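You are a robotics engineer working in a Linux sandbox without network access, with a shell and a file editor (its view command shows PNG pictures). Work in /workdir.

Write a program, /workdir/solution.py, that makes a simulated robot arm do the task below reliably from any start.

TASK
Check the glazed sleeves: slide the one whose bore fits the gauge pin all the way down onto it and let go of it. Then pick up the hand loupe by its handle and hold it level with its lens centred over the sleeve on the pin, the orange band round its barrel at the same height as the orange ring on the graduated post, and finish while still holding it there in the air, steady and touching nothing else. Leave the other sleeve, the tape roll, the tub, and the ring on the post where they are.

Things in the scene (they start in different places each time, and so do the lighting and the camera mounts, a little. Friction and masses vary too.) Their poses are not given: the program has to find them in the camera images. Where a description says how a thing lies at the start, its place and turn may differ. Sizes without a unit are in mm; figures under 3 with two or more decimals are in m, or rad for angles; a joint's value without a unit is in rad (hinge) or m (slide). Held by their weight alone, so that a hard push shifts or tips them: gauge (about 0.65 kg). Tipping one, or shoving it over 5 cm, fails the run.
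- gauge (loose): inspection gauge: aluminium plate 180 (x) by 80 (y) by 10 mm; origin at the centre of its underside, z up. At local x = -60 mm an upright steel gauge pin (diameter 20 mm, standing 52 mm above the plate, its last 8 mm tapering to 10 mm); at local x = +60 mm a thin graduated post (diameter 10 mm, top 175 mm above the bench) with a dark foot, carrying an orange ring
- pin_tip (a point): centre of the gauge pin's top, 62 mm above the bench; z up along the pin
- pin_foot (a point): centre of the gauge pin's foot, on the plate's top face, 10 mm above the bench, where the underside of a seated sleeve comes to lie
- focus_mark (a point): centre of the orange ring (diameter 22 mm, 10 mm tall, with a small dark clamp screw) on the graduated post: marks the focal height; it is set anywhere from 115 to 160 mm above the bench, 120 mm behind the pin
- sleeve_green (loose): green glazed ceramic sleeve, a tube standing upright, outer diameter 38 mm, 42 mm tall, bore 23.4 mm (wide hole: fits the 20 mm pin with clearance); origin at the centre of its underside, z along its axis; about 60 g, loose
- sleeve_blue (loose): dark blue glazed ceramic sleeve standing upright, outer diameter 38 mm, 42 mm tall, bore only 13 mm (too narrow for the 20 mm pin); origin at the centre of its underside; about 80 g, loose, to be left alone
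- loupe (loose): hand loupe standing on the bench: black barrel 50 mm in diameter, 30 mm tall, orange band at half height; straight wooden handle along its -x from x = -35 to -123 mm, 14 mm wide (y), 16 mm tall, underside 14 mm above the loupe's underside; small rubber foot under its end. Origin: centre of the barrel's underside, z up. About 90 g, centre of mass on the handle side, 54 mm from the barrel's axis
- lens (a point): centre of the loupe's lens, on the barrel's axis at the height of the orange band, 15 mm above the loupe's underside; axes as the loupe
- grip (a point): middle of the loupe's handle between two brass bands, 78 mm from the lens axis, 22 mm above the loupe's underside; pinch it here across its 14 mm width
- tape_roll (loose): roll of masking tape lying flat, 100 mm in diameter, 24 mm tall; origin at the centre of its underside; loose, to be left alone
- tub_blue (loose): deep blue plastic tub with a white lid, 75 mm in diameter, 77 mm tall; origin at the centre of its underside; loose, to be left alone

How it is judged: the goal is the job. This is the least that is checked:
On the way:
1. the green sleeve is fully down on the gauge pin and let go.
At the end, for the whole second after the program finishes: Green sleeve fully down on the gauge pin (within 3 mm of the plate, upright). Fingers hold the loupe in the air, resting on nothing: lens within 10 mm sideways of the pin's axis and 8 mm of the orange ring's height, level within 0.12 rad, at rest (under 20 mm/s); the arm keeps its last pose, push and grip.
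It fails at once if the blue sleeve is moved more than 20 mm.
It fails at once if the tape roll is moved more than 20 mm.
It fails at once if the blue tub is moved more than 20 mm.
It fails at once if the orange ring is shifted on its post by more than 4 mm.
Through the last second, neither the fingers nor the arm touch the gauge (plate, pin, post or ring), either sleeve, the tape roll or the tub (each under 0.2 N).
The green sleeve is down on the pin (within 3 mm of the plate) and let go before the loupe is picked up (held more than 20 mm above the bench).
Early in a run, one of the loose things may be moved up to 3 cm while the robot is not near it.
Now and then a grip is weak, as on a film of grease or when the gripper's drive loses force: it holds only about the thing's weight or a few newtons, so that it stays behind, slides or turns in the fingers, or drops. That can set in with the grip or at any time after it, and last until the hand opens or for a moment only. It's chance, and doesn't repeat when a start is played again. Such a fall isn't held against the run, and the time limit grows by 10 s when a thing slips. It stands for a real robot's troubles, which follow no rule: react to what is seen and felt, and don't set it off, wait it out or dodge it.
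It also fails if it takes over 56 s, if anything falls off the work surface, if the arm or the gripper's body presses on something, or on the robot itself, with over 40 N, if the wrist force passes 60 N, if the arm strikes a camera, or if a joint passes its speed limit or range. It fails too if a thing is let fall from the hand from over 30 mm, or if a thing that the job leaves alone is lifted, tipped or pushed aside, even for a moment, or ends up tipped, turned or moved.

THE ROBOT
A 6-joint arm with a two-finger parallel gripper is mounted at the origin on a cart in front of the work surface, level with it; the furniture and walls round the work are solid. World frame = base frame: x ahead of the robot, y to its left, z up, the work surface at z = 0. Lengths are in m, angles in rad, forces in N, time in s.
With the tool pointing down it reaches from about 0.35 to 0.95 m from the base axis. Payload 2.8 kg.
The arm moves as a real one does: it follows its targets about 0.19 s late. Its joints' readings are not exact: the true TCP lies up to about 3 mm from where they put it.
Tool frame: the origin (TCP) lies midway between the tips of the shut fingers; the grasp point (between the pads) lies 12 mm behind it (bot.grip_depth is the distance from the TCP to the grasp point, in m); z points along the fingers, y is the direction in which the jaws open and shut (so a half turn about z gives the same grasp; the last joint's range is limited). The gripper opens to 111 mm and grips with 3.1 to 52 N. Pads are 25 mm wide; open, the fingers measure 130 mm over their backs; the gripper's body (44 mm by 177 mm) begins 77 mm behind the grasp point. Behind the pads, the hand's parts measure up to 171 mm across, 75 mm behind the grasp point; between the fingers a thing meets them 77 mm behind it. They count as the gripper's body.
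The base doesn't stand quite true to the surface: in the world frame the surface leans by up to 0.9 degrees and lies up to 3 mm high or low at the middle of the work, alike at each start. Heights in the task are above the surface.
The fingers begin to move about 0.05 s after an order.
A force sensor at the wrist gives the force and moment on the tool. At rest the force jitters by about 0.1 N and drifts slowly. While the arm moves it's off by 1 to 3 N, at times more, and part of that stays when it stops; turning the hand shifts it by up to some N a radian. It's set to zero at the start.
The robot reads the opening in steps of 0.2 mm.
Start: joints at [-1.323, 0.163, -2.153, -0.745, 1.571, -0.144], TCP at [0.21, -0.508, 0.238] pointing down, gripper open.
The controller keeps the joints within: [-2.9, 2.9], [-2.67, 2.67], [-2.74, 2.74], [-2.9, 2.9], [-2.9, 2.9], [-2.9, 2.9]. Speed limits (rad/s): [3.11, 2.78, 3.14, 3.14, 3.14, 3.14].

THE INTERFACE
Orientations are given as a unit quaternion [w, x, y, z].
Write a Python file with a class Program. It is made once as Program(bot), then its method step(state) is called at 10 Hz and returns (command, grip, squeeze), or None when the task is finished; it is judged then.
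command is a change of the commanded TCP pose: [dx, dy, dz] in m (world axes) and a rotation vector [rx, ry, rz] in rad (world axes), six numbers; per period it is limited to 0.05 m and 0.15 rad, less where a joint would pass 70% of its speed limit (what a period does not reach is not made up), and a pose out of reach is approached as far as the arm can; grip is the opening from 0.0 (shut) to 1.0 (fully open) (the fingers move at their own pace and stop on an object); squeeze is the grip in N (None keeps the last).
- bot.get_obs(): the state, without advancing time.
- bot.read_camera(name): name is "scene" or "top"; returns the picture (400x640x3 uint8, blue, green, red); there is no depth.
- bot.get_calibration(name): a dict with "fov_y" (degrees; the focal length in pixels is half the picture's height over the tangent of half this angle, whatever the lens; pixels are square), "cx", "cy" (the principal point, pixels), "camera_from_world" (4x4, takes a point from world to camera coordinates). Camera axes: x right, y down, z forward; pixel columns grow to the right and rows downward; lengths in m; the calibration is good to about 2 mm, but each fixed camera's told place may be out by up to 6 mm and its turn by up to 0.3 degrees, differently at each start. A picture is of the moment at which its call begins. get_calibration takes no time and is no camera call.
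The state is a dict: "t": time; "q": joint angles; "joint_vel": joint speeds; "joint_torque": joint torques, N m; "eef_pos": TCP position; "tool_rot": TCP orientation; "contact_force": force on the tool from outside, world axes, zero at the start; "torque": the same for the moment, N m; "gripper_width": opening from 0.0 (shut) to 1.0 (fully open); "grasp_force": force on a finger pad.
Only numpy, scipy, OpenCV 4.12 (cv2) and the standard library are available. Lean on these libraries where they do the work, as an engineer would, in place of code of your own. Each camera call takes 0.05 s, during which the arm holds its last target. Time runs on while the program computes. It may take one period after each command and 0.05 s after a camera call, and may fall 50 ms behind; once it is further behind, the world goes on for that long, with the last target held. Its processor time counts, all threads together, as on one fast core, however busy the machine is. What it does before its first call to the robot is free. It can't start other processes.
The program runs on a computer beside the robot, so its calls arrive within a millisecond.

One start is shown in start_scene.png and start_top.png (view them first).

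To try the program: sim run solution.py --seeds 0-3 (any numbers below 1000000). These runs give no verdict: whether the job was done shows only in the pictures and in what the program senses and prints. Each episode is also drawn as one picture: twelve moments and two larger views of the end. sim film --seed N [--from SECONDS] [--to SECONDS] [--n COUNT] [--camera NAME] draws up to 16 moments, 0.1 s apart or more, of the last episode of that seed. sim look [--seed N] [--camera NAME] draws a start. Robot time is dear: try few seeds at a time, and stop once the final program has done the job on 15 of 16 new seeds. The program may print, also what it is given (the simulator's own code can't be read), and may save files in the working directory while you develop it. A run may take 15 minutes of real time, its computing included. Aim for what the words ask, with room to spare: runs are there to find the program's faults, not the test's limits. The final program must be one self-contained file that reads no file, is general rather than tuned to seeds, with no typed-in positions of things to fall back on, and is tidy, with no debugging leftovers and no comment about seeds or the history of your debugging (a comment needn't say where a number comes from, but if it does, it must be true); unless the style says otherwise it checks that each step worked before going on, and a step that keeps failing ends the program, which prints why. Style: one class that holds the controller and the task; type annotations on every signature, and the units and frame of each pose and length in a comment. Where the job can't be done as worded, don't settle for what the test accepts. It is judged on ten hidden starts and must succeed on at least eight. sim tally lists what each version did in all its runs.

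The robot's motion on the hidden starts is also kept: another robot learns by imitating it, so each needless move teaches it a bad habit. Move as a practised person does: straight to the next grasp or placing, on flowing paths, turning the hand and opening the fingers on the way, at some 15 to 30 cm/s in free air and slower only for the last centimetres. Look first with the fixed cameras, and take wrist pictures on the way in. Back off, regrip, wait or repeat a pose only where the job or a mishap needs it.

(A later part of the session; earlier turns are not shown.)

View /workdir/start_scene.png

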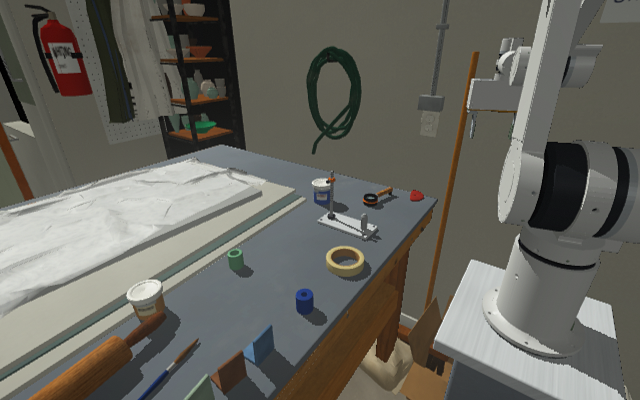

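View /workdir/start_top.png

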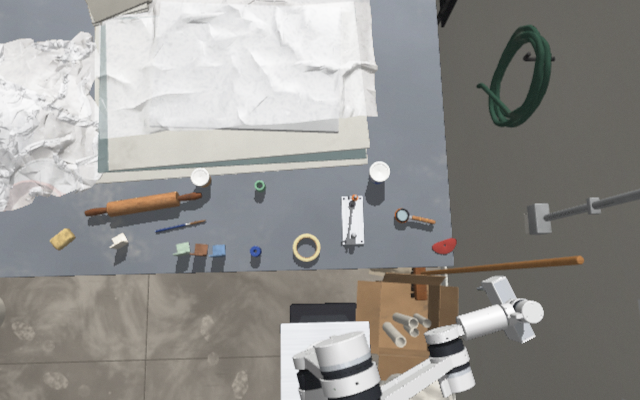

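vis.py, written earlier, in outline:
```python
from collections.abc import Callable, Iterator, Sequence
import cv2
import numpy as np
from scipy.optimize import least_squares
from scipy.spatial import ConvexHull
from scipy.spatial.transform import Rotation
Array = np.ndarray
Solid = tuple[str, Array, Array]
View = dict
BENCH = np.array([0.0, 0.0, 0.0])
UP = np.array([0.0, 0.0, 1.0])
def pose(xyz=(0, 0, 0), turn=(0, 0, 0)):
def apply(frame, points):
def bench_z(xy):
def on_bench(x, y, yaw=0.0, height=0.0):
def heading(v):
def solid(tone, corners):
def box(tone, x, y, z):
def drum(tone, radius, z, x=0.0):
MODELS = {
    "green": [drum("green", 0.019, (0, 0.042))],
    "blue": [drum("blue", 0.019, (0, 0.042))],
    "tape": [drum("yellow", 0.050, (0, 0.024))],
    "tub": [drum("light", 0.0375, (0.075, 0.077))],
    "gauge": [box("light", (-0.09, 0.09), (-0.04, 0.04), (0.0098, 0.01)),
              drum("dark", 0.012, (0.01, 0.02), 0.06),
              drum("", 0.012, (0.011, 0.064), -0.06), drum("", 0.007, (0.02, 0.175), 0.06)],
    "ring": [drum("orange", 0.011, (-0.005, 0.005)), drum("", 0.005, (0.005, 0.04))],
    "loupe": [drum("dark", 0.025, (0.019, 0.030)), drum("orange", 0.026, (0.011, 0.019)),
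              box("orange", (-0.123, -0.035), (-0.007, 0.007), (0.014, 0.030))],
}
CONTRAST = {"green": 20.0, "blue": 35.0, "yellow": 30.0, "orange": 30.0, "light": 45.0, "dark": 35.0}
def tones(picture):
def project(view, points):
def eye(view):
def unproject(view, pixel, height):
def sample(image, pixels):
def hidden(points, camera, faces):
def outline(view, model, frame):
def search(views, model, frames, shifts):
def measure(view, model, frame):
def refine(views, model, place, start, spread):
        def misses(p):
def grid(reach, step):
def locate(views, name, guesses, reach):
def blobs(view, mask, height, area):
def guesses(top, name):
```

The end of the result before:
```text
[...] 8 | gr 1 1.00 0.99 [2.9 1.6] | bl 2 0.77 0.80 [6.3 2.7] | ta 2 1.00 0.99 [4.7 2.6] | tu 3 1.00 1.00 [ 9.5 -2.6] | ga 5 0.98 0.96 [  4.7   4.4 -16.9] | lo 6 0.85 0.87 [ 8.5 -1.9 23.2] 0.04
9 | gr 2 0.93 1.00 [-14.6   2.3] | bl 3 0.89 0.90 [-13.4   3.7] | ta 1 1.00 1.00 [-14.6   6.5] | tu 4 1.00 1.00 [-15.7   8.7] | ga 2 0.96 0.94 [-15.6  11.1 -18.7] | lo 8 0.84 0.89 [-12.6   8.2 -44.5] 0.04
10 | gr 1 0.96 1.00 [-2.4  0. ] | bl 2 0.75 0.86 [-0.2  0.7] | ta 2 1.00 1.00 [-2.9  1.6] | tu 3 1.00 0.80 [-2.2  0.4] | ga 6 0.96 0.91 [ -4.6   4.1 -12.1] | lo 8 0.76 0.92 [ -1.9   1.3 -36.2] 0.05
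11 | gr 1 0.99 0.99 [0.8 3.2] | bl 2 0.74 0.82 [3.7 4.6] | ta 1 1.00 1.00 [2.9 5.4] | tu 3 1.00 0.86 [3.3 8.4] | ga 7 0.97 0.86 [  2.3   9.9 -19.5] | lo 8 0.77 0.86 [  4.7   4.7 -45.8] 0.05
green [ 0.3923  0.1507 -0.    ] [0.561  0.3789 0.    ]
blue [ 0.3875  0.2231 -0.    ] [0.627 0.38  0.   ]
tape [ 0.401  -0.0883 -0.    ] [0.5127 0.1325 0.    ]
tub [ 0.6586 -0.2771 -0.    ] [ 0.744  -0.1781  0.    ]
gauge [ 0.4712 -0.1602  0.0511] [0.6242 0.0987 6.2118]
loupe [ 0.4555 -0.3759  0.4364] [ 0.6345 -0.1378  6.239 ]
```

```bash
cd /workdir; cat > t2.py <<'E'
import pickle,vis
from vis import *
np.set_printoptions(precision=2,suppress=True,linewidth=220)
res=pickle.load(open('data/res.pkl','rb'))
LM=[('green',(0,0,.021)),('blue',(0,0,.021)),('tape',(0,0,.012)),('gauge',(-.06,0,.01)),('gauge',(.06,0,.01)),('loupe',(0,0,.022)),('loupe',(-.078,0,.022)),('tub',(0,0,.076))]
H=np.array([l[1][2] for l in LM]);S=[]
for s in range(12):
    d=pickle.load(open(f'data/s{s}.pkl','rb'))
    V=[make_view(d[c][0],d['cal_'+c]) for c in('top','scene')]
    P=[np.array([apply(on_bench(*res[s][n][k]),p) for n,p in LM]) for k in(0,1)]
    S.append((V,[project(v,p) for v,p in zip(V,P)],P[0][:,:2]))
N=12+2*len(LM)
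def f(x,useK,show=False):
    r=[]
    for s,(V,px,_) in enumerate(S):
        y=x[5+s*N:5+(s+1)*N];xy=y[12:].reshape(-1,2);P=np.c_[xy,x[0]+(xy-(.5,0))@x[1:3]+H]
        e=[]
        for k in(0,1):
            v=dict(V[k]);v['extrinsic']=pose(y[6*k:6*k+3],y[6*k+3:6*k+6])@v['extrinsic']
            u=(project(v,P)-v['centre'])/v['focal'];u=u*(1+useK*x[3+k]*(u**2).sum(1,keepdims=True))
            e.append(u*v['focal']+v['centre']-px[k])
            r+=[e[-1].ravel()/.15,y[6*k:6*k+3]/.003,y[6*k+3:6*k+6]/.0026]
        if show: print(s,e[0].ravel(),(y[:12]*1e3).round(1))
    return np.concatenate(r+[x[3:5]])
x0=np.concatenate([np.zeros(5)]+[np.r_[np.zeros(12),s[2].ravel()] for s in S])
for k in(0,1):
    o=least_squares(f,x0,args=(k,),x_scale=.001);print(o.cost,o.x[:5]*1e3,np.sqrt(np.diag(np.linalg.inv(o.jac.T@o.jac)))[:5]*1e3);f(o.x,k,True)
E
python t2.py
```

```text
211.88954556683063 [-2.4   2.39 -0.53 -0.    0.  ] [   1.48    1.12    0.96 1000.   1000.  ]
0 [ 0.21  0.06 -0.02 -0.11  0.01  0.01 -0.16  0.09 -0.08 -0.02  0.09  0.01 -0.05 -0.04  0.    0.01] [-1.2 -1.9 -0.1  2.  -1.   1.2  2.2 -0.2 -0.1 -3.5  0.5 -0.5]
1 [ 0.14 -0.03  0.03 -0.16 -0.02  0.07 -0.14  0.21 -0.06 -0.    0.03 -0.1   0.06  0.06 -0.04 -0.05] [-1.1  2.  -2.1 -2.2 -2.6 -0.6 -1.1  1.1  3.1 -2.1  0.6 -1.1]
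2 [ 0.07 -0.07  0.18 -0.09  0.05  0.18 -0.31  0.22 -0.18 -0.01  0.06 -0.12  0.17 -0.09 -0.04 -0.  ] [ 0.4 -1.8 -1.5  1.9 -0.8  0.7  0.9  5.7  1.5 -2.9 -1.1  2.4]
3 [ 0.21  0.2   0.04 -0.24 -0.04  0.08 -0.3   0.09 -0.13  0.11  0.07 -0.11  0.05 -0.18  0.07  0.04] [ 2.   0.3 -0.3 -0.2  2.7 -0.  -1.5  1.  -1.1  1.8 -0.7 -0.6]
4 [ 0.28  0.13  0.01 -0.19 -0.    0.06 -0.22  0.05 -0.17  0.1   0.1  -0.06  0.01 -0.08 -0.02 -0.01] [ 0.4  0.7  0.2 -1.   0.4  3.3 -0.7 -1.7 -0.9  1.1 -2.3 -3.5]
5 [ 0.34  0.34 -0.04 -0.3   0.05  0.04 -0.27  0.04 -0.13  0.13 -0.02 -0.21  0.11 -0.03 -0.04 -0.02] [ 0.7  0.9  0.2 -0.8  1.2  2.4 -1.1 -1.4 -0.7  1.1 -2.4 -2.2]
6 [ 0.14 -0.   -0.04 -0.11 -0.01  0.08 -0.24 -0.   -0.09  0.06  0.04 -0.06  0.11  0.01  0.06  0.02] [ 1.4  1.2 -0.2 -1.4  1.6 -1.4 -1.8 -0.5 -0.8  0.8  1.1 -1.5]
7 [ 0.28 -0.12 -0.23  0.06 -0.01 -0.01 -0.13  0.12  0.02  0.05  0.17  0.08 -0.18 -0.24  0.07  0.08] [ 0.  -1.5 -0.7  1.8  1.1 -1.2  1.2  2.7  0.2 -1.3  2.3 -0.7]
8 [ 0.28  0.18  0.12 -0.26 -0.09  0.01 -0.38  0.   -0.09  0.11 -0.02 -0.12  0.11  0.07  0.05  0.  ] [ 0.9  0.4  0.2 -0.9  1.   1.4 -0.8 -1.9 -1.5  1.8 -1.6 -0.9]
9 [ 0.01 -0.05  0.09 -0.03  0.05  0.18 -0.16  0.16 -0.09  0.02  0.08 -0.1  -0.07 -0.19  0.09  0.03] [-0.5 -2.8 -1.2  3.1 -0.5  2.2  2.4  2.9  0.3 -0.7 -1.6  1.9]
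10 [ 0.16  0.08 -0.11 -0.23  0.04  0.08 -0.14  0.16 -0.04  0.19  0.09 -0.06 -0.06 -0.21  0.06 -0.01] [-0.6 -0.5 -0.7  0.5 -0.  -0.1  0.7 -1.  -0.2 -0.4 -0.7  2.4]
11 [ 0.38  0.34 -0.09 -0.27  0.11  0.09 -0.39  0.01 -0.13  0.08  0.2   0.04 -0.01 -0.2  -0.06 -0.1 ] [ 0.3  1.3 -1.4 -1.1  0.   0.6 -1.5  1.2  1.4  0.4 -1.6 -0. ]
200.61698116918993 [  -2.31    1.65   -0.67 -141.11  -51.7 ] [ 1.52  1.18  0.99 41.11 10.75]
0 [ 0.25  0.02 -0.21 -0.09  0.03 -0.01 -0.07  0.11  0.03  0.03  0.04 -0.02 -0.12 -0.1   0.05  0.07] [-1.9 -2.3  0.3  2.2  0.2  2.   2.9 -1.5 -0.4 -4.6 -0.4 -0.3]
1 [ 0.13 -0.    0.05 -0.18 -0.04  0.09 -0.14  0.19 -0.06 -0.02  0.03 -0.1   0.06  0.06 -0.04 -0.05] [-1.1  1.9 -2.2 -2.2 -2.7 -0.3 -1.   1.4  3.2 -1.9  0.3 -0.9]
2 [ 0.   -0.05  0.21 -0.1   0.06  0.17 -0.28  0.21 -0.14 -0.01  0.03 -0.14  0.13 -0.1  -0.01  0.03] [ 0.4 -1.9 -1.3  1.9 -0.3  0.9  1.1  5.4  1.3 -3.3 -1.2  2. ]
3 [ 0.23  0.19 -0.01 -0.22 -0.05  0.08 -0.27  0.09 -0.09  0.1   0.08 -0.11  0.03 -0.19  0.06  0.06] [ 2.   0.3 -0.1 -0.2  3.   0.1 -1.5  0.9 -1.2  1.6 -0.7 -0.8]
4 [ 0.29  0.12 -0.02 -0.18  0.01  0.08 -0.21  0.06 -0.14  0.08  0.09 -0.06 -0.01 -0.11 -0.02  0.01] [ 0.2  0.7  0.2 -1.   0.4  3.6 -0.6 -1.7 -0.7  0.8 -2.6 -3.4]
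5 [ 0.35  0.32 -0.08 -0.27  0.07  0.04 -0.27  0.04 -0.1   0.11 -0.05 -0.22  0.1  -0.02 -0.03 -0.01] [ 0.6  0.7  0.3 -0.7  1.5  2.7 -0.9 -1.4 -0.7  1.1 -2.8 -2. ]
6 [ 0.12  0.01 -0.04 -0.11 -0.02  0.1  -0.21 -0.02 -0.06  0.05  0.03 -0.07  0.12  0.01  0.04  0.03] [ 1.4  1.1  0.  -1.3  1.6 -1.2 -1.7 -0.4 -0.9  0.8  0.8 -1.3]
7 [ 0.3  -0.14 -0.27  0.11 -0.   -0.03 -0.1   0.09  0.06  0.04  0.15  0.08 -0.19 -0.22  0.06  0.09] [ 0.1 -1.8 -0.4  2.   1.3 -0.8  1.4  3.   0.2 -0.9  1.8 -0.5]
8 [ 0.28  0.17  0.07 -0.24 -0.07  0.04 -0.35 -0.   -0.06  0.09 -0.06 -0.15  0.11  0.06  0.07  0.02] [ 0.7  0.2  0.1 -0.8  1.1  1.8 -0.6 -1.8 -1.4  1.6 -2.1 -0.5]
9 [-0.09 -0.03  0.12 -0.06  0.09  0.17 -0.14  0.15 -0.03  0.03  0.04 -0.11 -0.13 -0.24  0.13  0.1 ] [-0.6 -2.9 -0.8  3.2  0.3  2.5  2.7  2.3  0.  -1.2 -1.7  1.3]
10 [ 0.2   0.08 -0.16 -0.21  0.04  0.07 -0.13  0.16 -0.02  0.17  0.07 -0.07 -0.08 -0.2   0.07 -0.  ] [-0.7 -0.6 -0.8  0.5 -0.   0.2  0.9 -0.8 -0.1 -0.4 -1.   2.5]
11 [ 0.39  0.33 -0.14 -0.27  0.12  0.09 -0.36  0.04 -0.09  0.1   0.17  0.01 -0.04 -0.22 -0.04 -0.08] [-0.   1.1 -1.5 -1.   0.2  1.1 -1.2  1.3  1.6  0.2 -2.3  0.5]
```

```bash
cd /workdir; cat > t3.py <<'E'
import pickle,vis
from vis import *
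res=pickle.load(open('data/res.pkl','rb'))
def tile(v,n,fr,w,Z):
    c=project(v,apply(fr,(-.04 if n=='loupe' else 0,0,.02))).round().astype(int)-w
    im=cv2.resize(v['pic'][c[1]:c[1]+2*w,c[0]:c[0]+2*w],None,fx=Z,fy=Z,interpolation=cv2.INTER_CUBIC)
    for t,p,nn in outline(v,MODELS[n],fr):
        for q in project(v,apply(fr,p)): cv2.circle(im,tuple(((q-c+.5)*Z).astype(int)),1,(255,0,255),-1)
    for q in measure(v,MODELS[n],fr)[:,5:]: cv2.circle(im,tuple(((q-c+.5)*Z).astype(int)),2,(0,0,255),-1)
    return im
rows=[]
for s in (3,11):
    d=pickle.load(open(f'data/s{s}.pkl','rb'))
    for k,c in enumerate(('top','scene')):
        v=make_view(d[c][0],d['cal_'+c])
        rows.append(np.hstack([tile(v,n,on_bench(*res[s][n][k]),w,Z) for n,w,Z in(('green',15,16),('blue',15,16),('gauge',40,6),('loupe',24,10))]))
cv2.imwrite('a.png',np.vstack(rows))
E
python t3.py
```

View /workdir/a.png

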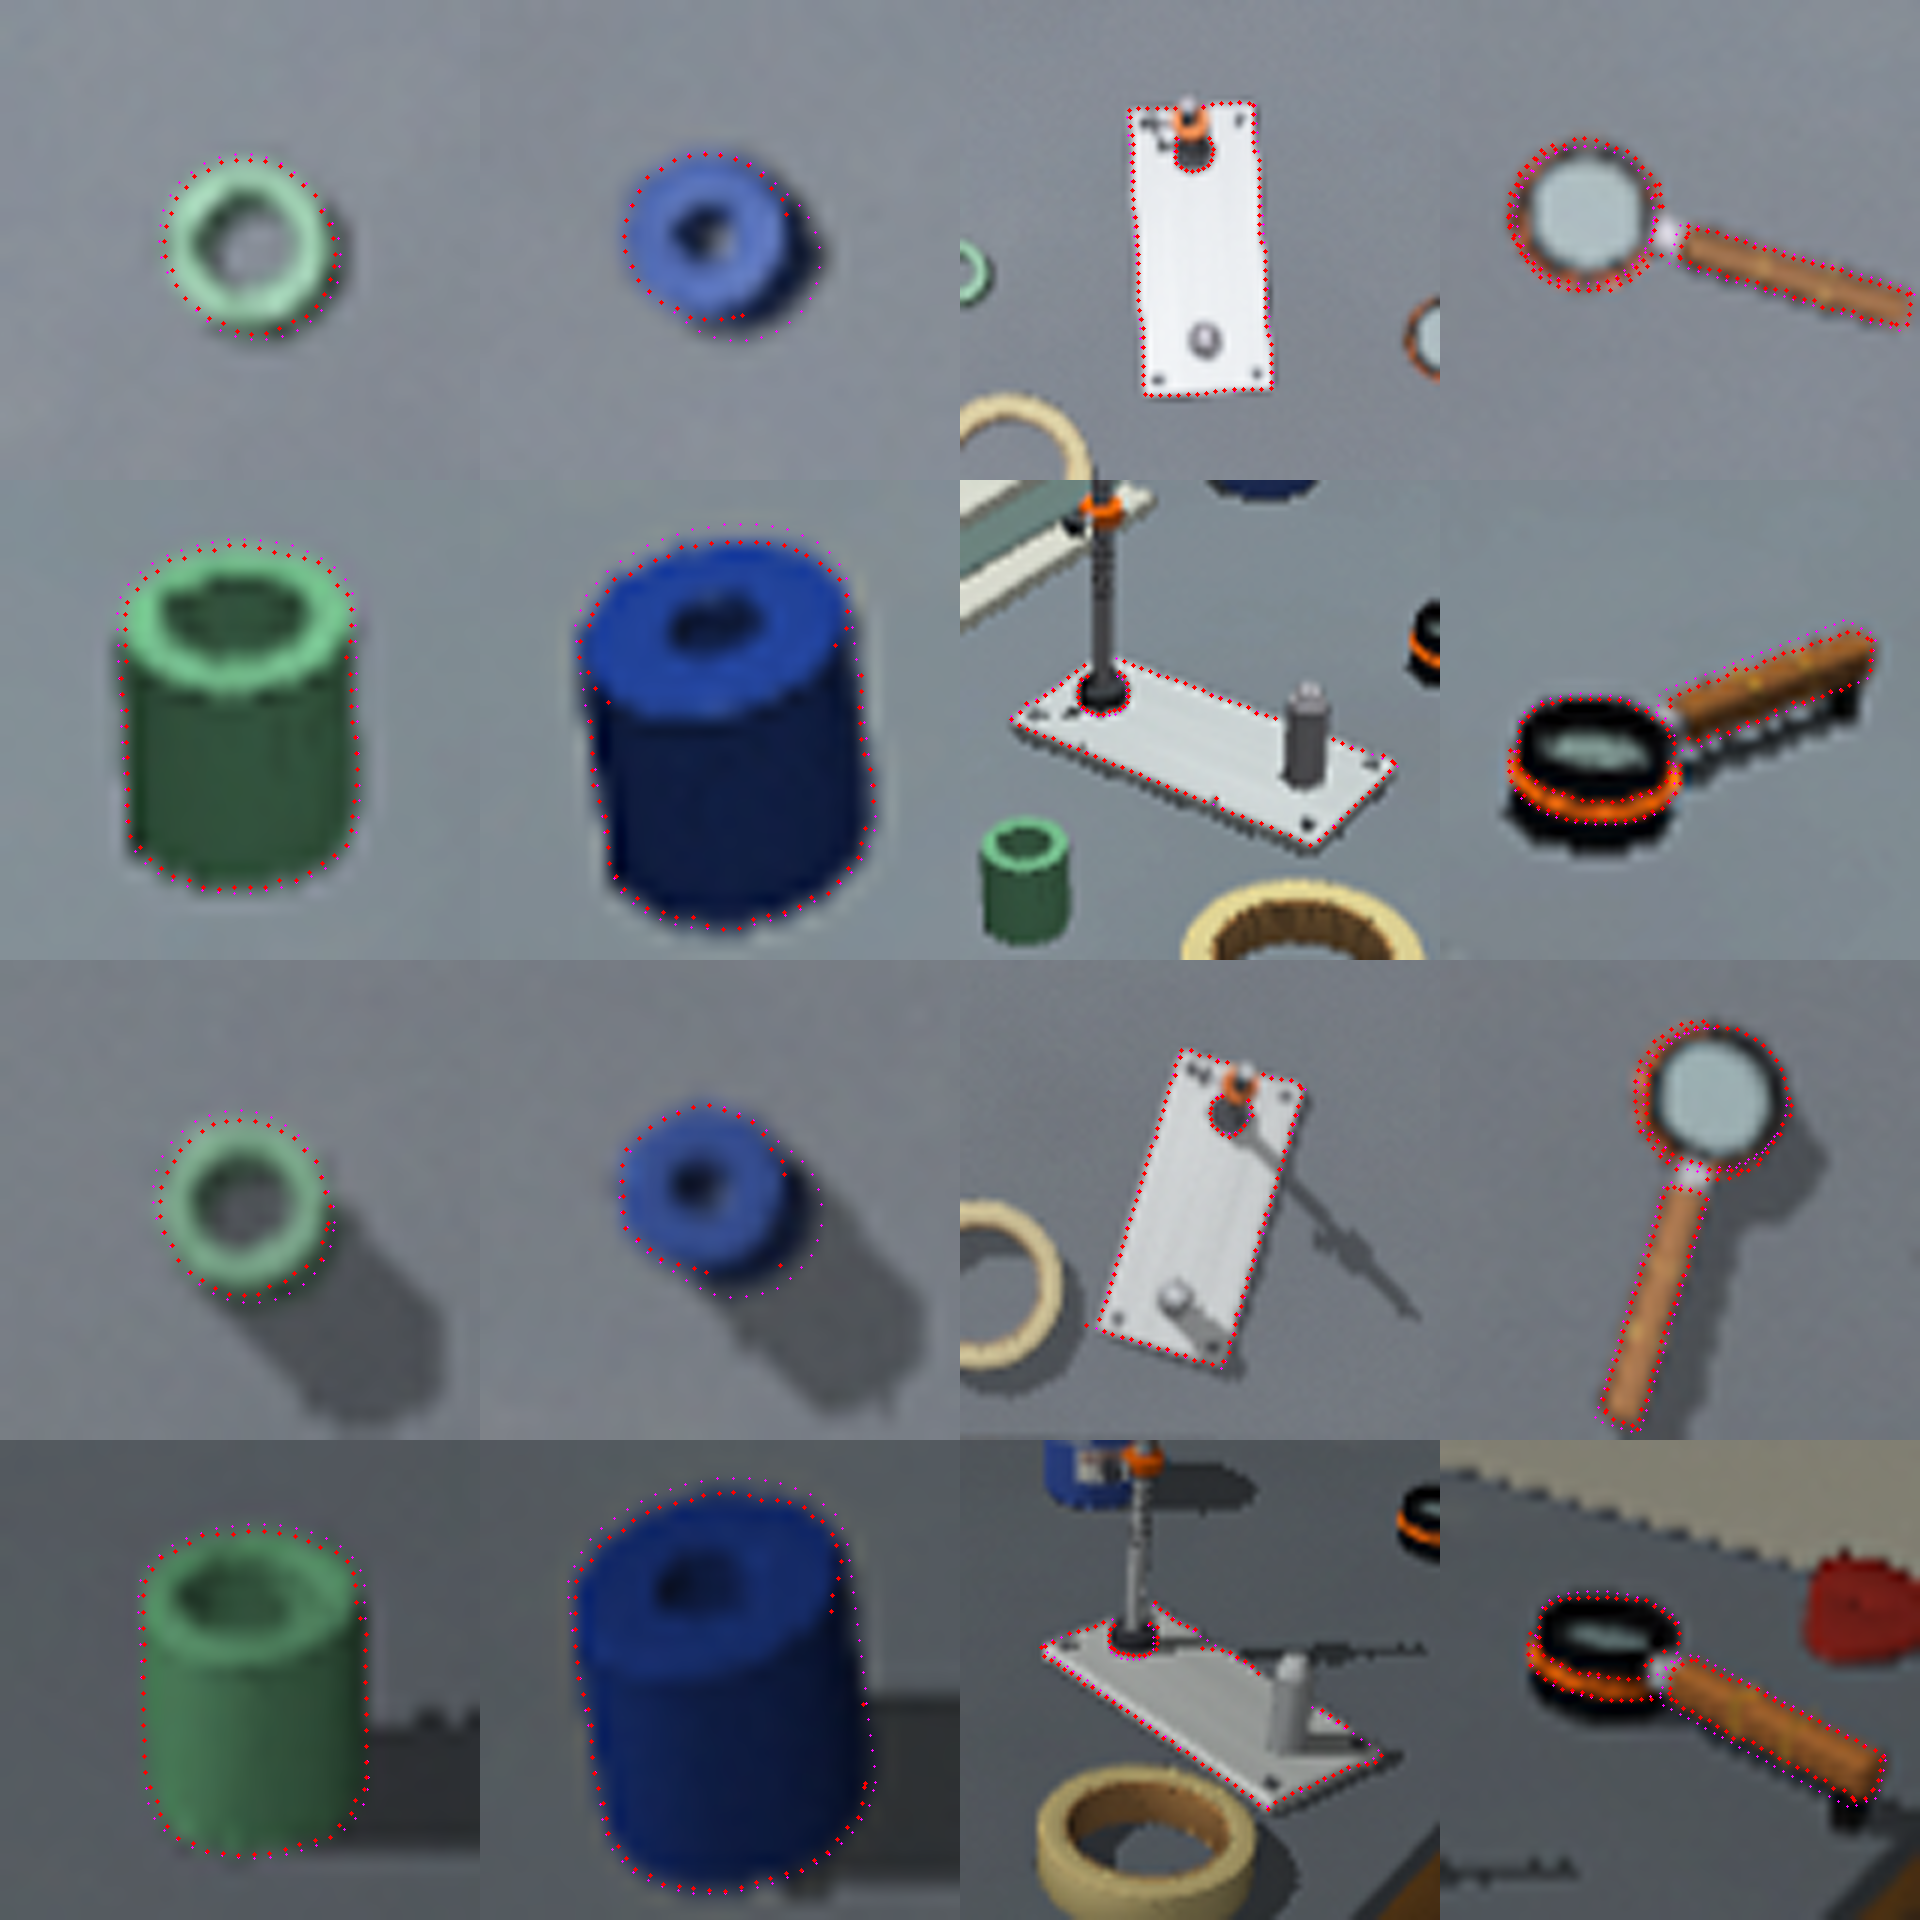

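```bash
cd /workdir; cat > probe2.py <<'E'
import pickle, numpy as np
from scipy.spatial.transform import Rotation as R
class Program:
    def __init__(self, bot):
        self.bot=bot; self.log=[]; self.pics=[]; self.g=self.run(); self.cmd=None
    def pic(self):
        self.pics.append((self.bot.get_obs(),self.bot.read_camera('scene'),self.bot.read_camera('top')))
    def go(self,p,n,grip,rot=0,cam=()):
        p0=self.cmd.copy()
        for i in range(1,n+1):
            u=i/n;v=(i-1)/n;w=u*u*(3-2*u);w0=v*v*(3-2*v)
            if i in cam: self.bot.read_camera('scene')
            d=(np.array(p)-p0)*(w-w0);self.cmd=self.cmd+d
            yield np.r_[d,0,0,rot*(w-w0)],grip,20
    def run(self):
        yield from self.go((.45,-.15,.24),20,.6,.4)
        yield from self.go((.48,.25,.23),20,.6,0,cam=(6,10,11,12))
        yield from self.go((.48,.25,.12),8,.6)
        yield from self.go((.48,.25,.12),8,.6)
        self.pic()
        yield from self.go((.48,.25,.12),10,.12)
        self.pic()
        pickle.dump((self.log,self.pics,[self.bot.get_calibration(c) for c in('scene','top')]),open('/workdir/data/dyn.pkl','wb'))
    def step(self, s):
        if self.cmd is None: self.cmd=s['eef_pos'].copy()
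        self.log.append((s,self.cmd.copy()))
        return next(self.g,None)
E
sim run probe2.py --seeds 0; python - <<'E'
import pickle,numpy as np,cv2
from vis import *
np.set_printoptions(precision=1,suppress=True,linewidth=200)
log,pics,cal=pickle.load(open('data/dyn.pkl','rb'))
for (s,c),(s0,_) in zip(log[1:],log): print(f"{s['t']:.2f}",c*1e3,(s['eef_pos']-c)*1e3,round(np.linalg.norm(s['eef_pos']-s0['eef_pos'])/(s['t']-s0['t'])*1e3),s['joint_vel'][0].round(2),s['contact_force'],round(s['gripper_width']*111,1),s['tool_rot']*100)
rows=[]
for s,a,b in pics:
    T=np.eye(4);T[:3,:3]=Rotation.from_quat(s['tool_rot'],scalar_first=True).as_matrix();T[:3,3]=s['eef_pos'];r=[]
    for im,c in zip((a,b),cal):
        v=make_view(im,c);o=project(v,T[:3,3]+(0,0,.08)).astype(int)-80;o=o.clip(0)
        z=cv2.resize(im[o[1]:o[1]+160,o[0]:o[0]+160],None,fx=5,fy=5,interpolation=cv2.INTER_CUBIC);w=s['gripper_width']*.111/2
        for bx in (box('',(-.022,.022),(-.0885,.0885),(-.0885,-.15)),box('',(-.0125,.0125),(w,w+.01),(-.025,0)),box('',(-.0125,.0125),(-w,-w-.01),(-.025,0))):
            cv2.polylines(z,[cv2.convexHull(((project(v,apply(T,bx[1]))-o+.5)*5).astype(np.int32))],True,(0,0,255))
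        r.append(z)
    rows.append(np.hstack(r))
cv2.imwrite('a.png',np.vstack(rows))
E
```

View /workdir/a.png

```text
seed 0: ran (8.3 s)
  peaks (forces smoothed over 0.04 s; joint_speed as a share of its limit): {'wrist_N': 1.07, 'joint_speed': 0.21}
seed 0 drawn, picture: /workdir/pics/film_13_0.png
1 run
0.10 [ 211.6 -505.3  237.9] [-1.7 -2.6 -0.1] 1 -0.0 [-0.  -0.1  0.1] 108.3 [ -0.1  83.1 -55.6  -0.1]
0.20 [ 216.6 -497.9  237.9] [ -6.7 -10.   -0.1] 0 0.01 [-0.8 -0.  -0.2] 97.7 [ -0.1  83.1 -55.6  -0.1]
0.30 [ 224.5 -486.2  238. ] [-12.3 -17.7  -1.3] 47 0.11 [-1.  -0.5  0.5] 85.6 [ -0.2  83.2 -55.5  -0.2]
0.40 [ 234.9 -470.7  238.1] [-16.8 -23.4  -2. ] 115 0.2 [-1.6 -0.3  0.6] 73.2 [ -0.2  83.5 -55.   -0.3]
0.50 [ 247.4 -452.   238.2] [-20.  -29.5  -0.6] 157 0.27 [-0.5 -0.2  0.7] 67.4 [ -0.1  83.9 -54.4  -0.1]
0.60 [ 261.8 -430.6  238.3] [-22.9 -34.7   0.3] 199 0.34 [-1.6 -0.5 -0. ] 66.8 [ -0.   84.4 -53.6  -0. ]
0.70 [ 277.5 -407.1  238.5] [-25.5 -39.2   0.6] 232 0.4 [-1.8 -0.4  0.1] 66.5 [ -0.   85.  -52.7  -0. ]
0.80 [ 294.4 -381.9  238.6] [-27.8 -42.9   0.7] 260 0.46 [-1.3  0.2 -1.1] 66.5 [ -0.   85.6 -51.7  -0. ]
0.90 [ 312.  -355.7  238.8] [-29.4 -45.6   0.8] 284 0.53 [-1.4 -1.3 -0.6] 66.5 [ -0.   86.3 -50.5  -0. ]
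1.00 [ 329.9 -329.   238.9] [-30.5 -47.4   1. ] 301 0.58 [ 0.1  0.3 -1.4] 66.5 [  0.   87.  -49.3   0. ]
1.10 [ 347.9 -302.2  239.1] [-30.8 -48.2   1.3] 313 0.62 [-0.1 -0.1 -0.6] 66.5 [  0.   87.7 -48.1   0.1]
1.20 [ 365.5 -276.   239.2] [-30.4 -48.3   1.8] 318 0.65 [ 1.3  1.6 -0.8] 66.5 [  0.1  88.4 -46.8   0.1]
1.30 [ 382.4 -250.8  239.4] [-29.4 -47.3   2.1] 317 0.66 [-2.4 -0.3 -0.5] 66.5 [  0.1  89.1 -45.4   0.2]
1.40 [ 398.1 -227.3  239.5] [-27.8 -45.2   2.4] 310 0.65 [-0.2  2.5 -0.9] 66.5 [  0.1  89.7 -44.1   0.3]
1.50 [ 412.5 -205.9  239.7] [-25.7 -41.9   2.5] 296 0.63 [ 0.6  1.6 -0.2] 66.5 [  0.1  90.3 -42.9   0.3]
1.60 [ 425.  -187.2  239.8] [-24.  -36.8   2.4] 277 0.57 [0.  1.7 0.5] 66.5 [  0.1  90.9 -41.7   0.3]
1.70 [ 435.4 -171.7  239.9] [-22.6 -30.2   2. ] 251 0.51 [-0.4  0.5 -0.4] 66.5 [  0.1  91.4 -40.6   0.3]
1.80 [ 443.3 -160.   239.9] [-19.1 -23.7   2.1] 214 0.43 [-1.2  1.1 -0.5] 66.5 [  0.   91.8 -39.7   0.3]
1.90 [ 448.3 -152.6  240. ] [-14.6 -16.6   1.9] 174 0.33 [ 0.6  0.1 -0. ] 66.5 [  0.   92.1 -39.    0.3]
2.00 [ 450. -150.  240.] [-9.  -8.7  1.9] 128 0.22 [-0.   0.2  0.1] 66.5 [  0.   92.3 -38.4   0.2]
2.10 [ 450.2 -147.1  239.9] [-3.9 -6.   2. ] 77 0.11 [-0.4  0.2  0.5] 66.5 [  0.   92.5 -38.1   0.2]
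2.20 [ 450.8 -138.8  239.7] [ -2.  -10.9   1.4] 43 0.09 [-1.  -0.4 -0. ] 66.5 [  0.   92.5 -38.    0.1]
2.30 [ 451.8 -125.7  239.4] [ -1.3 -18.9   1.6] 53 0.15 [-0.7  0.6  0.4] 66.5 [  0.   92.5 -38.1   0.1]
2.40 [ 453.1 -108.4  239. ] [  0.1 -27.4   1.9] 93 0.24 [-0.4 -0.5 -0.9] 66.5 [  0.   92.5 -38.1   0.1]
2.50 [454.7 -87.5 238.4] [  0.4 -34.4   1.6] 141 0.33 [-0.9 -0.6 -0.7] 66.5 [  0.   92.5 -38.1   0. ]
2.65 [456.5 -63.6 237.8] [ -0.1 -33.1   1.4] 168 0.32 [ 0.2 -0.3  0.1] 66.5 [ -0.   92.5 -38.   -0. ]
2.75 [458.5 -37.3 237.2] [ -1.  -42.2   1.6] 172 0.42 [ 0.5  0.8 -1.6] 66.5 [  0.   92.5 -38.1  -0.1]
2.85 [460.6  -9.2 236.5] [ -1.7 -47.9   1.3] 225 0.53 [ 0.3 -1.8  1. ] 66.5 [  0.   92.5 -38.1  -0.2]
2.95 [462.8  20.1 235.7] [ -2.3 -51.2   1.2] 260 0.59 [ 0.7 -0.   0.7] 66.5 [  0.   92.5 -38.1  -0.3]
3.10 [465.  50. 235.] [ -2.8 -42.9   2.7] 255 0.47 [0.9 1.6 0.9] 66.5 [  0.   92.5 -37.9  -0.1]
3.25 [467.2  79.9 234.3] [ -6.  -41.    0.5] 213 0.42 [-0.3 -0.7  0.3] 66.5 [  0.1  92.5 -37.9  -0.3]
3.40 [469.4 109.2 233.5] [ -6.2 -40.6   0.1] 199 0.41 [-1.2 -1.1  0.7] 66.5 [  0.1  92.5 -37.9  -0.4]
3.50 [471.5 137.3 232.8] [ -6.5 -47.6   0.6] 211 0.51 [ 0.7  0.2 -1.4] 66.5 [  0.1  92.5 -38.1  -0.3]
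3.60 [473.5 163.6 232.2] [ -6.3 -48.7   1. ] 254 0.55 [-1.4  0.1 -1.9] 66.5 [  0.1  92.5 -38.1  -0.3]
3.70 [475.3 187.5 231.6] [ -6.2 -46.2   0.8] 265 0.53 [-0.4 -0.9  0.6] 66.5 [  0.2  92.5 -38.   -0.3]
3.80 [476.9 208.4 231. ] [ -6.  -41.8   0.4] 253 0.47 [ 0.5 -0.6  0.9] 66.5 [  0.2  92.5 -38.   -0.3]
3.90 [478.2 225.7 230.6] [ -5.6 -36.2   0.3] 230 0.41 [ 0.1 -0.6 -1.7] 66.5 [  0.2  92.5 -37.9  -0.3]
4.00 [479.2 238.8 230.3] [ -5.  -29.3   0.2] 200 0.34 [-1.6  1.2 -0.4] 66.5 [  0.2  92.5 -37.9  -0.2]
4.10 [479.8 247.1 230.1] [ -4.1 -21.2   0.3] 165 0.26 [ 0.1 -0.4 -0.1] 66.5 [  0.1  92.5 -37.9  -0.2]
4.20 [480. 250. 230.] [ -2.4 -12.    0.6] 122 0.16 [ 0.5 -0.4  0.8] 66.5 [  0.1  92.5 -37.9  -0.1]
4.30 [480.  250.  225.3] [-1.4 -4.9  4.8] 72 0.08 [0.1 0.1 0.5] 66.5 [  0.1  92.5 -37.9  -0.1]
4.40 [480.  250.  212.8] [-1.  -2.1 15.1] 36 0.02 [-1.5  0.3 -0.2] 66.5 [  0.1  92.5 -37.9  -0.1]
4.50 [480.  250.  195.2] [ 3.6  0.1 30.2] 57 0.0 [0.1 0.3 0.7] 66.5 [ -0.3  92.5 -38.    0.4]
4.60 [480. 250. 175.] [ 4.7  0.7 38.2] 123 0.0 [0.5 0.7 0.5] 66.5 [ -0.4  92.5 -38.    0.5]
4.70 [480.  250.  154.8] [ 4.7  0.7 40.4] 179 0.0 [-0.8 -1.5  0.7] 66.5 [ -0.4  92.5 -38.    0.4]
4.80 [480.  250.  137.2] [ 4.7  0.7 38. ] 201 0.0 [-0.9 -0.7 -0.9] 66.5 [ -0.3  92.5 -38.    0.3]
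4.90 [480.  250.  124.7] [ 4.3  0.6 30.7] 197 0.0 [ 0.6 -0.9  0.4] 66.5 [ -0.2  92.5 -38.    0.2]
5.00 [480. 250. 120.] [ 3.7  0.4 18.6] 168 -0.0 [ 0.7 -0.8 -0.4] 66.5 [ -0.1  92.5 -38.    0.1]
5.10 [480. 250. 120.] [3.  0.2 7.3] 113 0.0 [-1.4  0.3 -1.7] 66.5 [  0.   92.5 -38.   -0. ]
5.20 [480. 250. 120.] [ 2.1 -0.2  2.5] 49 0.0 [-0.6 -0.7 -0.8] 66.5 [  0.   92.5 -38.   -0. ]
5.30 [480. 250. 120.] [ 1.9 -0.2  2.4] 2 0.0 [-0.1 -0.  -0.1] 66.5 [ -0.1  92.5 -38.    0.1]
5.40 [480. 250. 120.] [ 1.6 -0.4  2.3] 3 -0.0 [-0.6  0.4 -0.3] 66.5 [ -0.1  92.5 -38.    0.1]
5.50 [480. 250. 120.] [ 1.2 -0.5  2.2] 4 0.01 [-0.5 -0.4 -0.2] 66.5 [ -0.1  92.5 -38.    0.1]
5.60 [480. 250. 120.] [ 0.8 -0.   2.1] 6 0.0 [-0.5 -0.1  0. ] 66.5 [ -0.1  92.5 -38.    0.1]
5.70 [480. 250. 120.] [0.5 0.1 1.8] 5 0.0 [-0.5 -0.   0.2] 66.5 [ -0.1  92.5 -38.    0.1]
5.80 [480. 250. 120.] [ 0.2 -0.   1. ] 8 0.0 [-0.1  0.1 -0.1] 66.5 [ -0.   92.5 -38.    0. ]
6.00 [480. 250. 120.] [ 0.  -0.1  0.6] 2 -0.0 [0.1 0.1 0.1] 63.9 [  0.   92.5 -38.   -0. ]
6.10 [480. 250. 120.] [-0.  -0.1  0.6] 0 0.0 [-0.1  0.4  0.1] 53.3 [  0.   92.5 -38.   -0. ]
6.20 [480. 250. 120.] [-0.1 -0.1  0.5] 1 -0.0 [-0.1  0.2  0. ] 41.1 [  0.   92.5 -38.   -0. ]
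6.30 [480. 250. 120.] [-0.1 -0.1  0.5] 0 0.0 [-0.2  0.1 -0.1] 29.0 [  0.   92.5 -38.   -0. ]
6.40 [480. 250. 120.] [-0.1 -0.1  0.5] 1 0.0 [-0.2  0.  -0.2] 17.0 [  0.   92.5 -38.   -0. ]
6.50 [480. 250. 120.] [-0.1 -0.1  0.5] 0 -0.0 [-0.   0.3 -0.1] 13.7 [  0.   92.5 -38.   -0. ]
6.60 [480. 250. 120.] [-0.1 -0.1  0.5] 0 -0.0 [-0.1  0.1 -0. ] 13.5 [  0.   92.5 -38.   -0. ]
6.70 [480. 250. 120.] [-0.1 -0.2  0.5] 0 -0.0 [-0.2  0.2 -0.1] 13.3 [  0.   92.5 -38.   -0. ]
6.80 [480. 250. 120.] [-0.1 -0.1  0.5] 1 -0.0 [-0.1  0.2  0.1] 13.3 [  0.   92.5 -38.   -0. ]
6.90 [480. 250. 120.] [-0.  -0.2  0.5] 1 -0.0 [-0.3 -0.1  0.1] 13.3 [  0.   92.5 -38.   -0. ]
```

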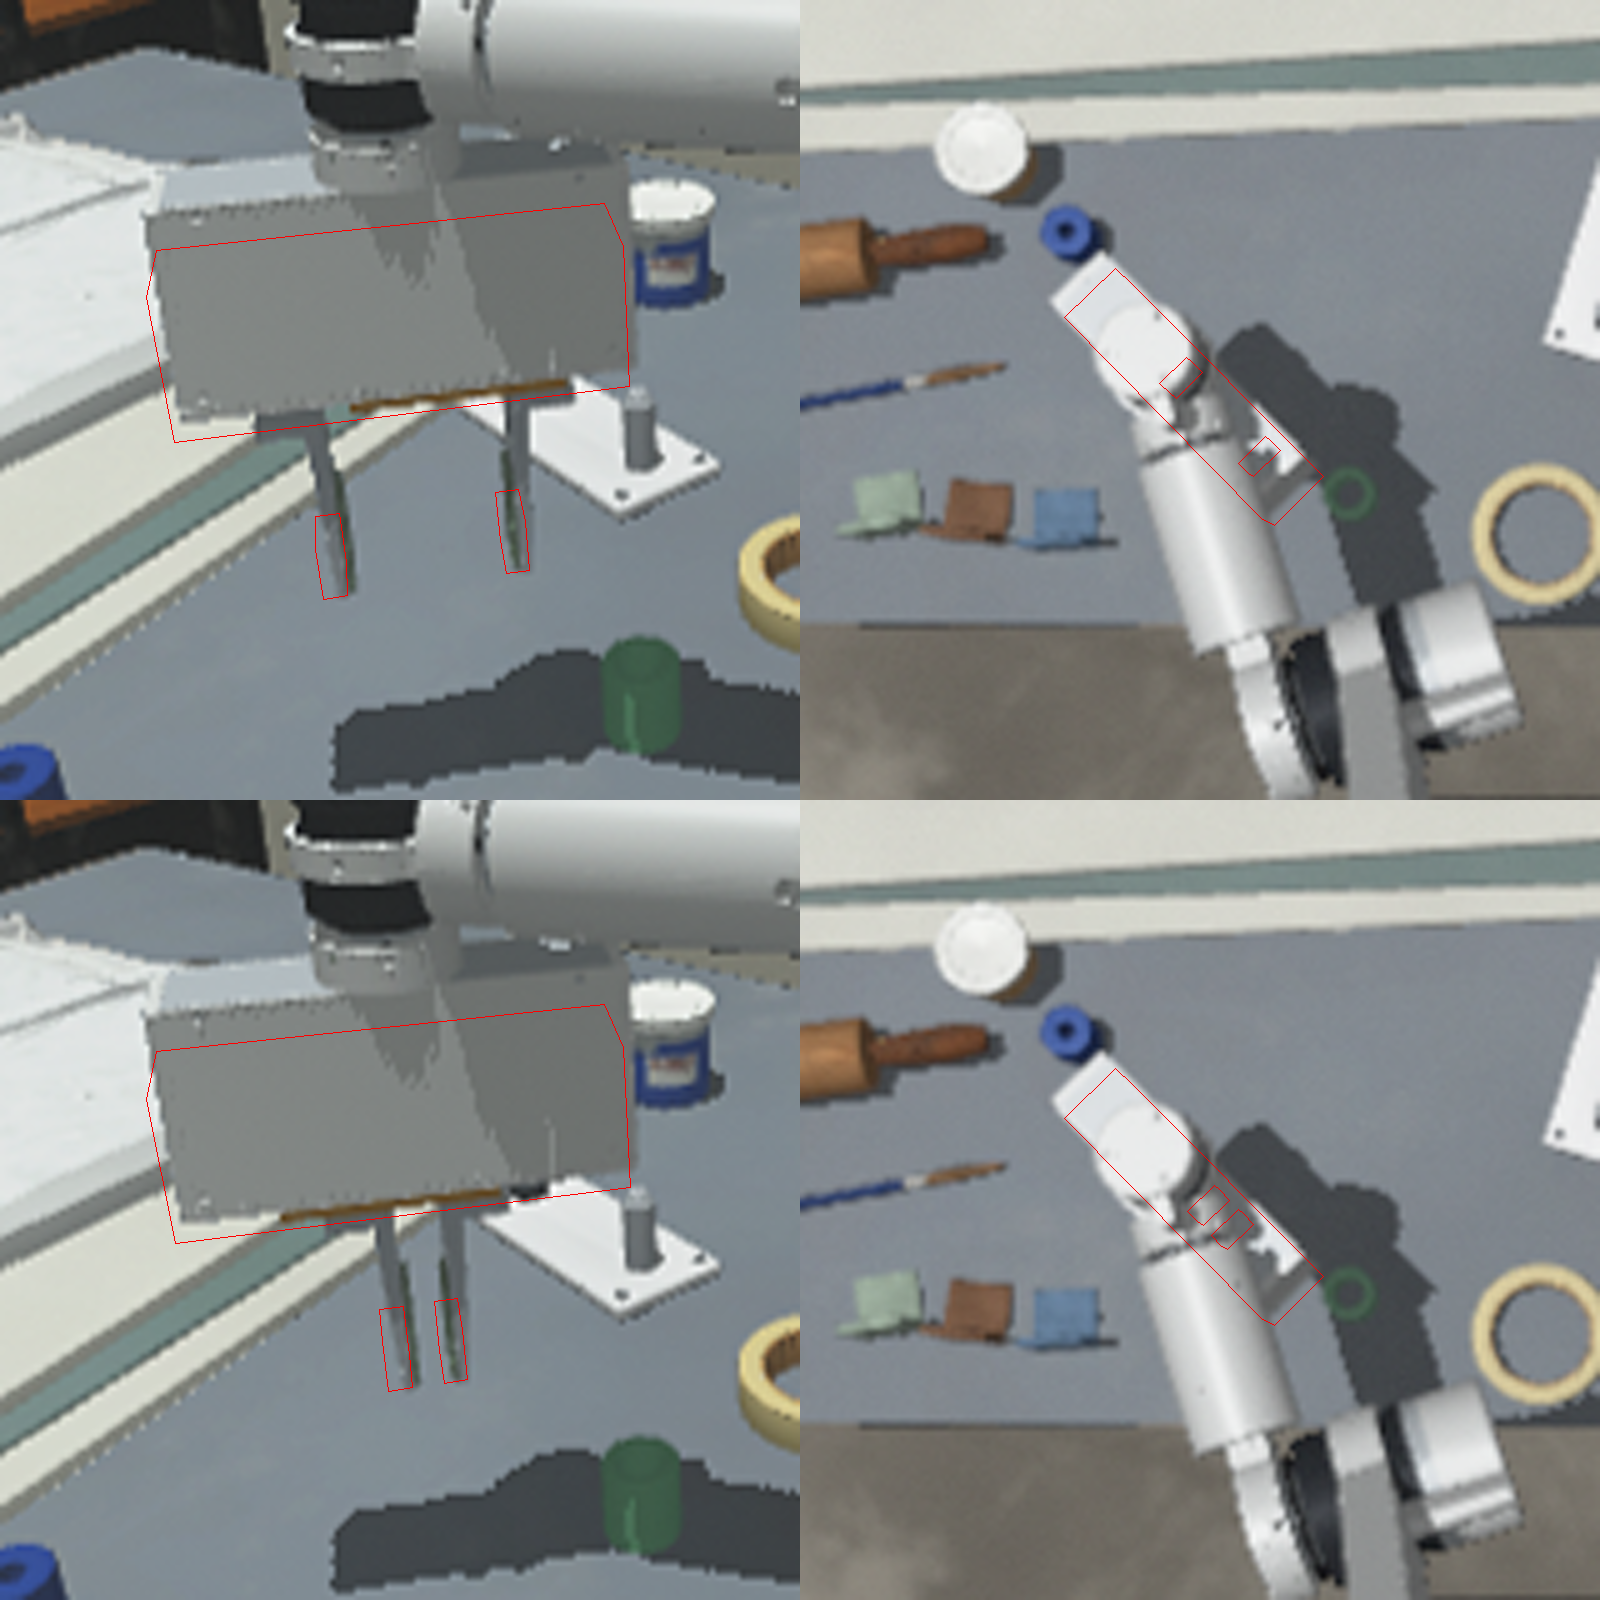

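```bash
cd /workdir; cat > t4.py <<'E'
import pickle,vis
from vis import *
np.set_printoptions(precision=2,suppress=True,linewidth=220)
M=vis.MODELS
def sleeve(t): return [solid(t,np.vstack([drum(t,.0187,(0,.040))[1],drum(t,.0175,(.04,.042))[1]]))]
res={}
for s in range(12):
    d=pickle.load(open(f'data/s{s}.pkl','rb'));res[s]={}
    top,sc=[make_view(d[c][0],d['cal_'+c]) for c in('top','scene')]
    M['loupe']=[drum("dark", 0.025, (0.018, 0.030)), drum("orange", 0.026, (0.012, 0.018)),box("orange", (-0.123, -0.035), (-0.006, 0.006), (0.015, 0.029))]
    for n in ('green','blue','tape','tub','gauge','loupe'):
        if n in('green','blue'): M[n]=[drum(n,.0183,(.038,.042))]
        p,q=locate([top],n,guesses(top,n),0.009)
        if n in('green','blue'): M[n]=sleeve(n)
        p2,q2=locate([sc],n,[p],0.027)
        res[s][n]=(p,p2)
    g=on_bench(*res[s]['gauge'][1])
    pin,q=refine([sc],[drum('dark',.01,(.01,.022))],lambda p:g@pose((p[0]-.06,p[1],0)),(0,0),(.005,.005))
    _,_,sh=search([sc],M['ring'],[g@pose((.06,0,.1375))],np.outer(np.arange(-.03,.03,.002),UP))
    r,q2=refine([sc],M['ring'],lambda p:g@pose((.06+p[0],p[1],p[2])),(0,0,.1375+sh[2]),(.001,.001,.01))
    print(s,'pin vs plate in scene',pin*1e3,round(q,2),'ring',r*1e3,round(q2,2))
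pickle.dump(res,open('data/res.pkl','wb'))
E
python t4.py; python t2.py | head -13
```

```text
0 pin vs plate in scene [ 2.07 -2.78] 0.82 ring [ -0.11  -0.17 151.74] 1.0
1 pin vs plate in scene [-1.66  4.19] 0.78 ring [ -0.06  -0.04 128.32] 0.81
2 pin vs plate in scene [ 2.68 -4.42] 0.61 ring [ -0.12  -0.14 140.53] 0.88
3 pin vs plate in scene [ 1.31 -2.99] 0.79 ring [ -0.05  -0.07 127.01] 0.64
4 pin vs plate in scene [ 2.03 -2.16] 0.8 ring [ -0.03  -0.07 143.43] 0.94
5 pin vs plate in scene [ 2.28 -2.2 ] 0.82 ring [ -0.09  -0.11 146.73] 0.94
6 pin vs plate in scene [-0.78 -1.74] 0.77 ring [ -0.01  -0.   160.42] 0.92
7 pin vs plate in scene [ 2.68 -1.33] 0.81 ring [ -0.1   -0.18 138.52] 0.79
8 pin vs plate in scene [ 0.37 -4.24] 0.79 ring [  0.04   0.03 155.16] 0.91
9 pin vs plate in scene [ 0.02 -2.62] 0.81 ring [ -0.21  -0.09 127.05] 0.87
10 pin vs plate in scene [ 1.61 -0.59] 0.78 ring [ -0.02  -0.03 139.97] 0.9
11 pin vs plate in scene [ 1.03 -3.48] 0.53 ring [ -0.22  -0.26 123.56] 0.97
151.8744037353386 [-2.72  2.44 -0.08  0.    0.  ] [   1.48    1.12    0.96 1000.   1000.  ]
0 [ 0.08 -0.03  0.05 -0.13  0.08  0.1  -0.14  0.14 -0.09  0.    0.07 -0.02 -0.01 -0.01 -0.02 -0.04] [-0.8 -1.4 -0.   1.9 -1.2 -0.2  1.6 -0.4 -0.3 -3.4  1.4  0.2]
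1 [ 0.14 -0.07 -0.01 -0.1   0.02  0.04 -0.11  0.21 -0.04  0.02  0.01 -0.12  0.03  0.06 -0.03 -0.05] [-1.2  1.9 -1.9 -1.9 -2.4 -0.4 -1.   0.8  2.9 -1.9  0.1 -0.4]
2 [ 0.11 -0.05  0.08 -0.1   0.08  0.17 -0.27  0.23 -0.15  0.01  0.1  -0.07  0.05 -0.19  0.    0.02] [ 0.4 -1.8 -1.5  2.  -0.6  1.   1.   5.6  1.4 -2.7 -1.4  2.4]
3 [-0.02 -0.14  0.17 -0.05  0.01  0.09 -0.28  0.08 -0.12  0.12  0.1  -0.08  0.09  0.    0.03 -0.02] [ 2.6  0.5  0.3 -0.2  2.7 -0.9 -1.9  0.2 -1.9  1.4  0.2 -0.5]
4 [ 0.12 -0.03  0.09 -0.09  0.05  0.09 -0.18  0.08 -0.16  0.1   0.11 -0.06 -0.01 -0.06 -0.02 -0.03] [ 0.7  1.  -0.1 -1.1  0.2  2.6 -1.2 -0.8 -0.4  2.  -1.6 -3.7]
5 [ 0.13 -0.03  0.06 -0.1   0.07  0.07 -0.24  0.09 -0.1   0.16 -0.01 -0.16  0.12 -0.01 -0.03 -0.02] [ 1.   1.3 -0.  -1.   1.   1.7 -1.6 -0.6 -0.4  1.9 -1.5 -3.1]
6 [ 0.09 -0.06  0.03 -0.06 -0.01  0.06 -0.24 -0.01 -0.09  0.06  0.03 -0.06  0.11  0.03  0.07  0.01] [ 1.3  1.1 -0.1 -1.4  1.6 -1.3 -1.7 -1.  -1.   0.6  0.9 -1.2]
7 [ 0.07 -0.15 -0.02  0.01 -0.02  0.05 -0.15  0.15 -0.01  0.05  0.14  0.   -0.06 -0.14  0.05  0.05] [ 0.4 -1.1 -0.6  1.6  0.6 -2.1  0.6  2.1 -0.  -1.8  3.1 -1. ]
8 [ 0.06  0.04  0.19 -0.19 -0.01  0.08 -0.32  0.05 -0.06  0.13 -0.02 -0.11  0.08 -0.01  0.05 -0.  ] [ 1.3  0.8 -0.2 -0.9  1.   0.4 -1.5 -0.7 -0.9  3.  -0.7 -1.3]
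9 [ 0.01 -0.08  0.07 -0.01  0.08  0.18 -0.17  0.14 -0.1   0.01  0.05 -0.11 -0.02 -0.14  0.08  0.03] [-0.2 -2.8 -0.6  3.2 -0.2  1.7  2.3  2.1 -0.4 -0.8 -1.1  1.8]
10 [ 0.03 -0.03  0.01 -0.12  0.07  0.11 -0.14  0.15 -0.05  0.16  0.08 -0.05 -0.03 -0.16  0.04 -0.05] [-0.3 -0.1 -0.7  0.5 -0.2 -1.   0.2 -0.9 -0.2 -0.2  0.2  2. ]
11 [ 0.13 -0.1   0.1  -0.03  0.13  0.11 -0.39  0.01 -0.14  0.09  0.14  0.03  0.09 -0.02 -0.08 -0.11] [ 1.   1.4 -0.7 -1.2 -0.3  0.  -1.9  0.6  0.4  0.1 -1.  -0.2]
```

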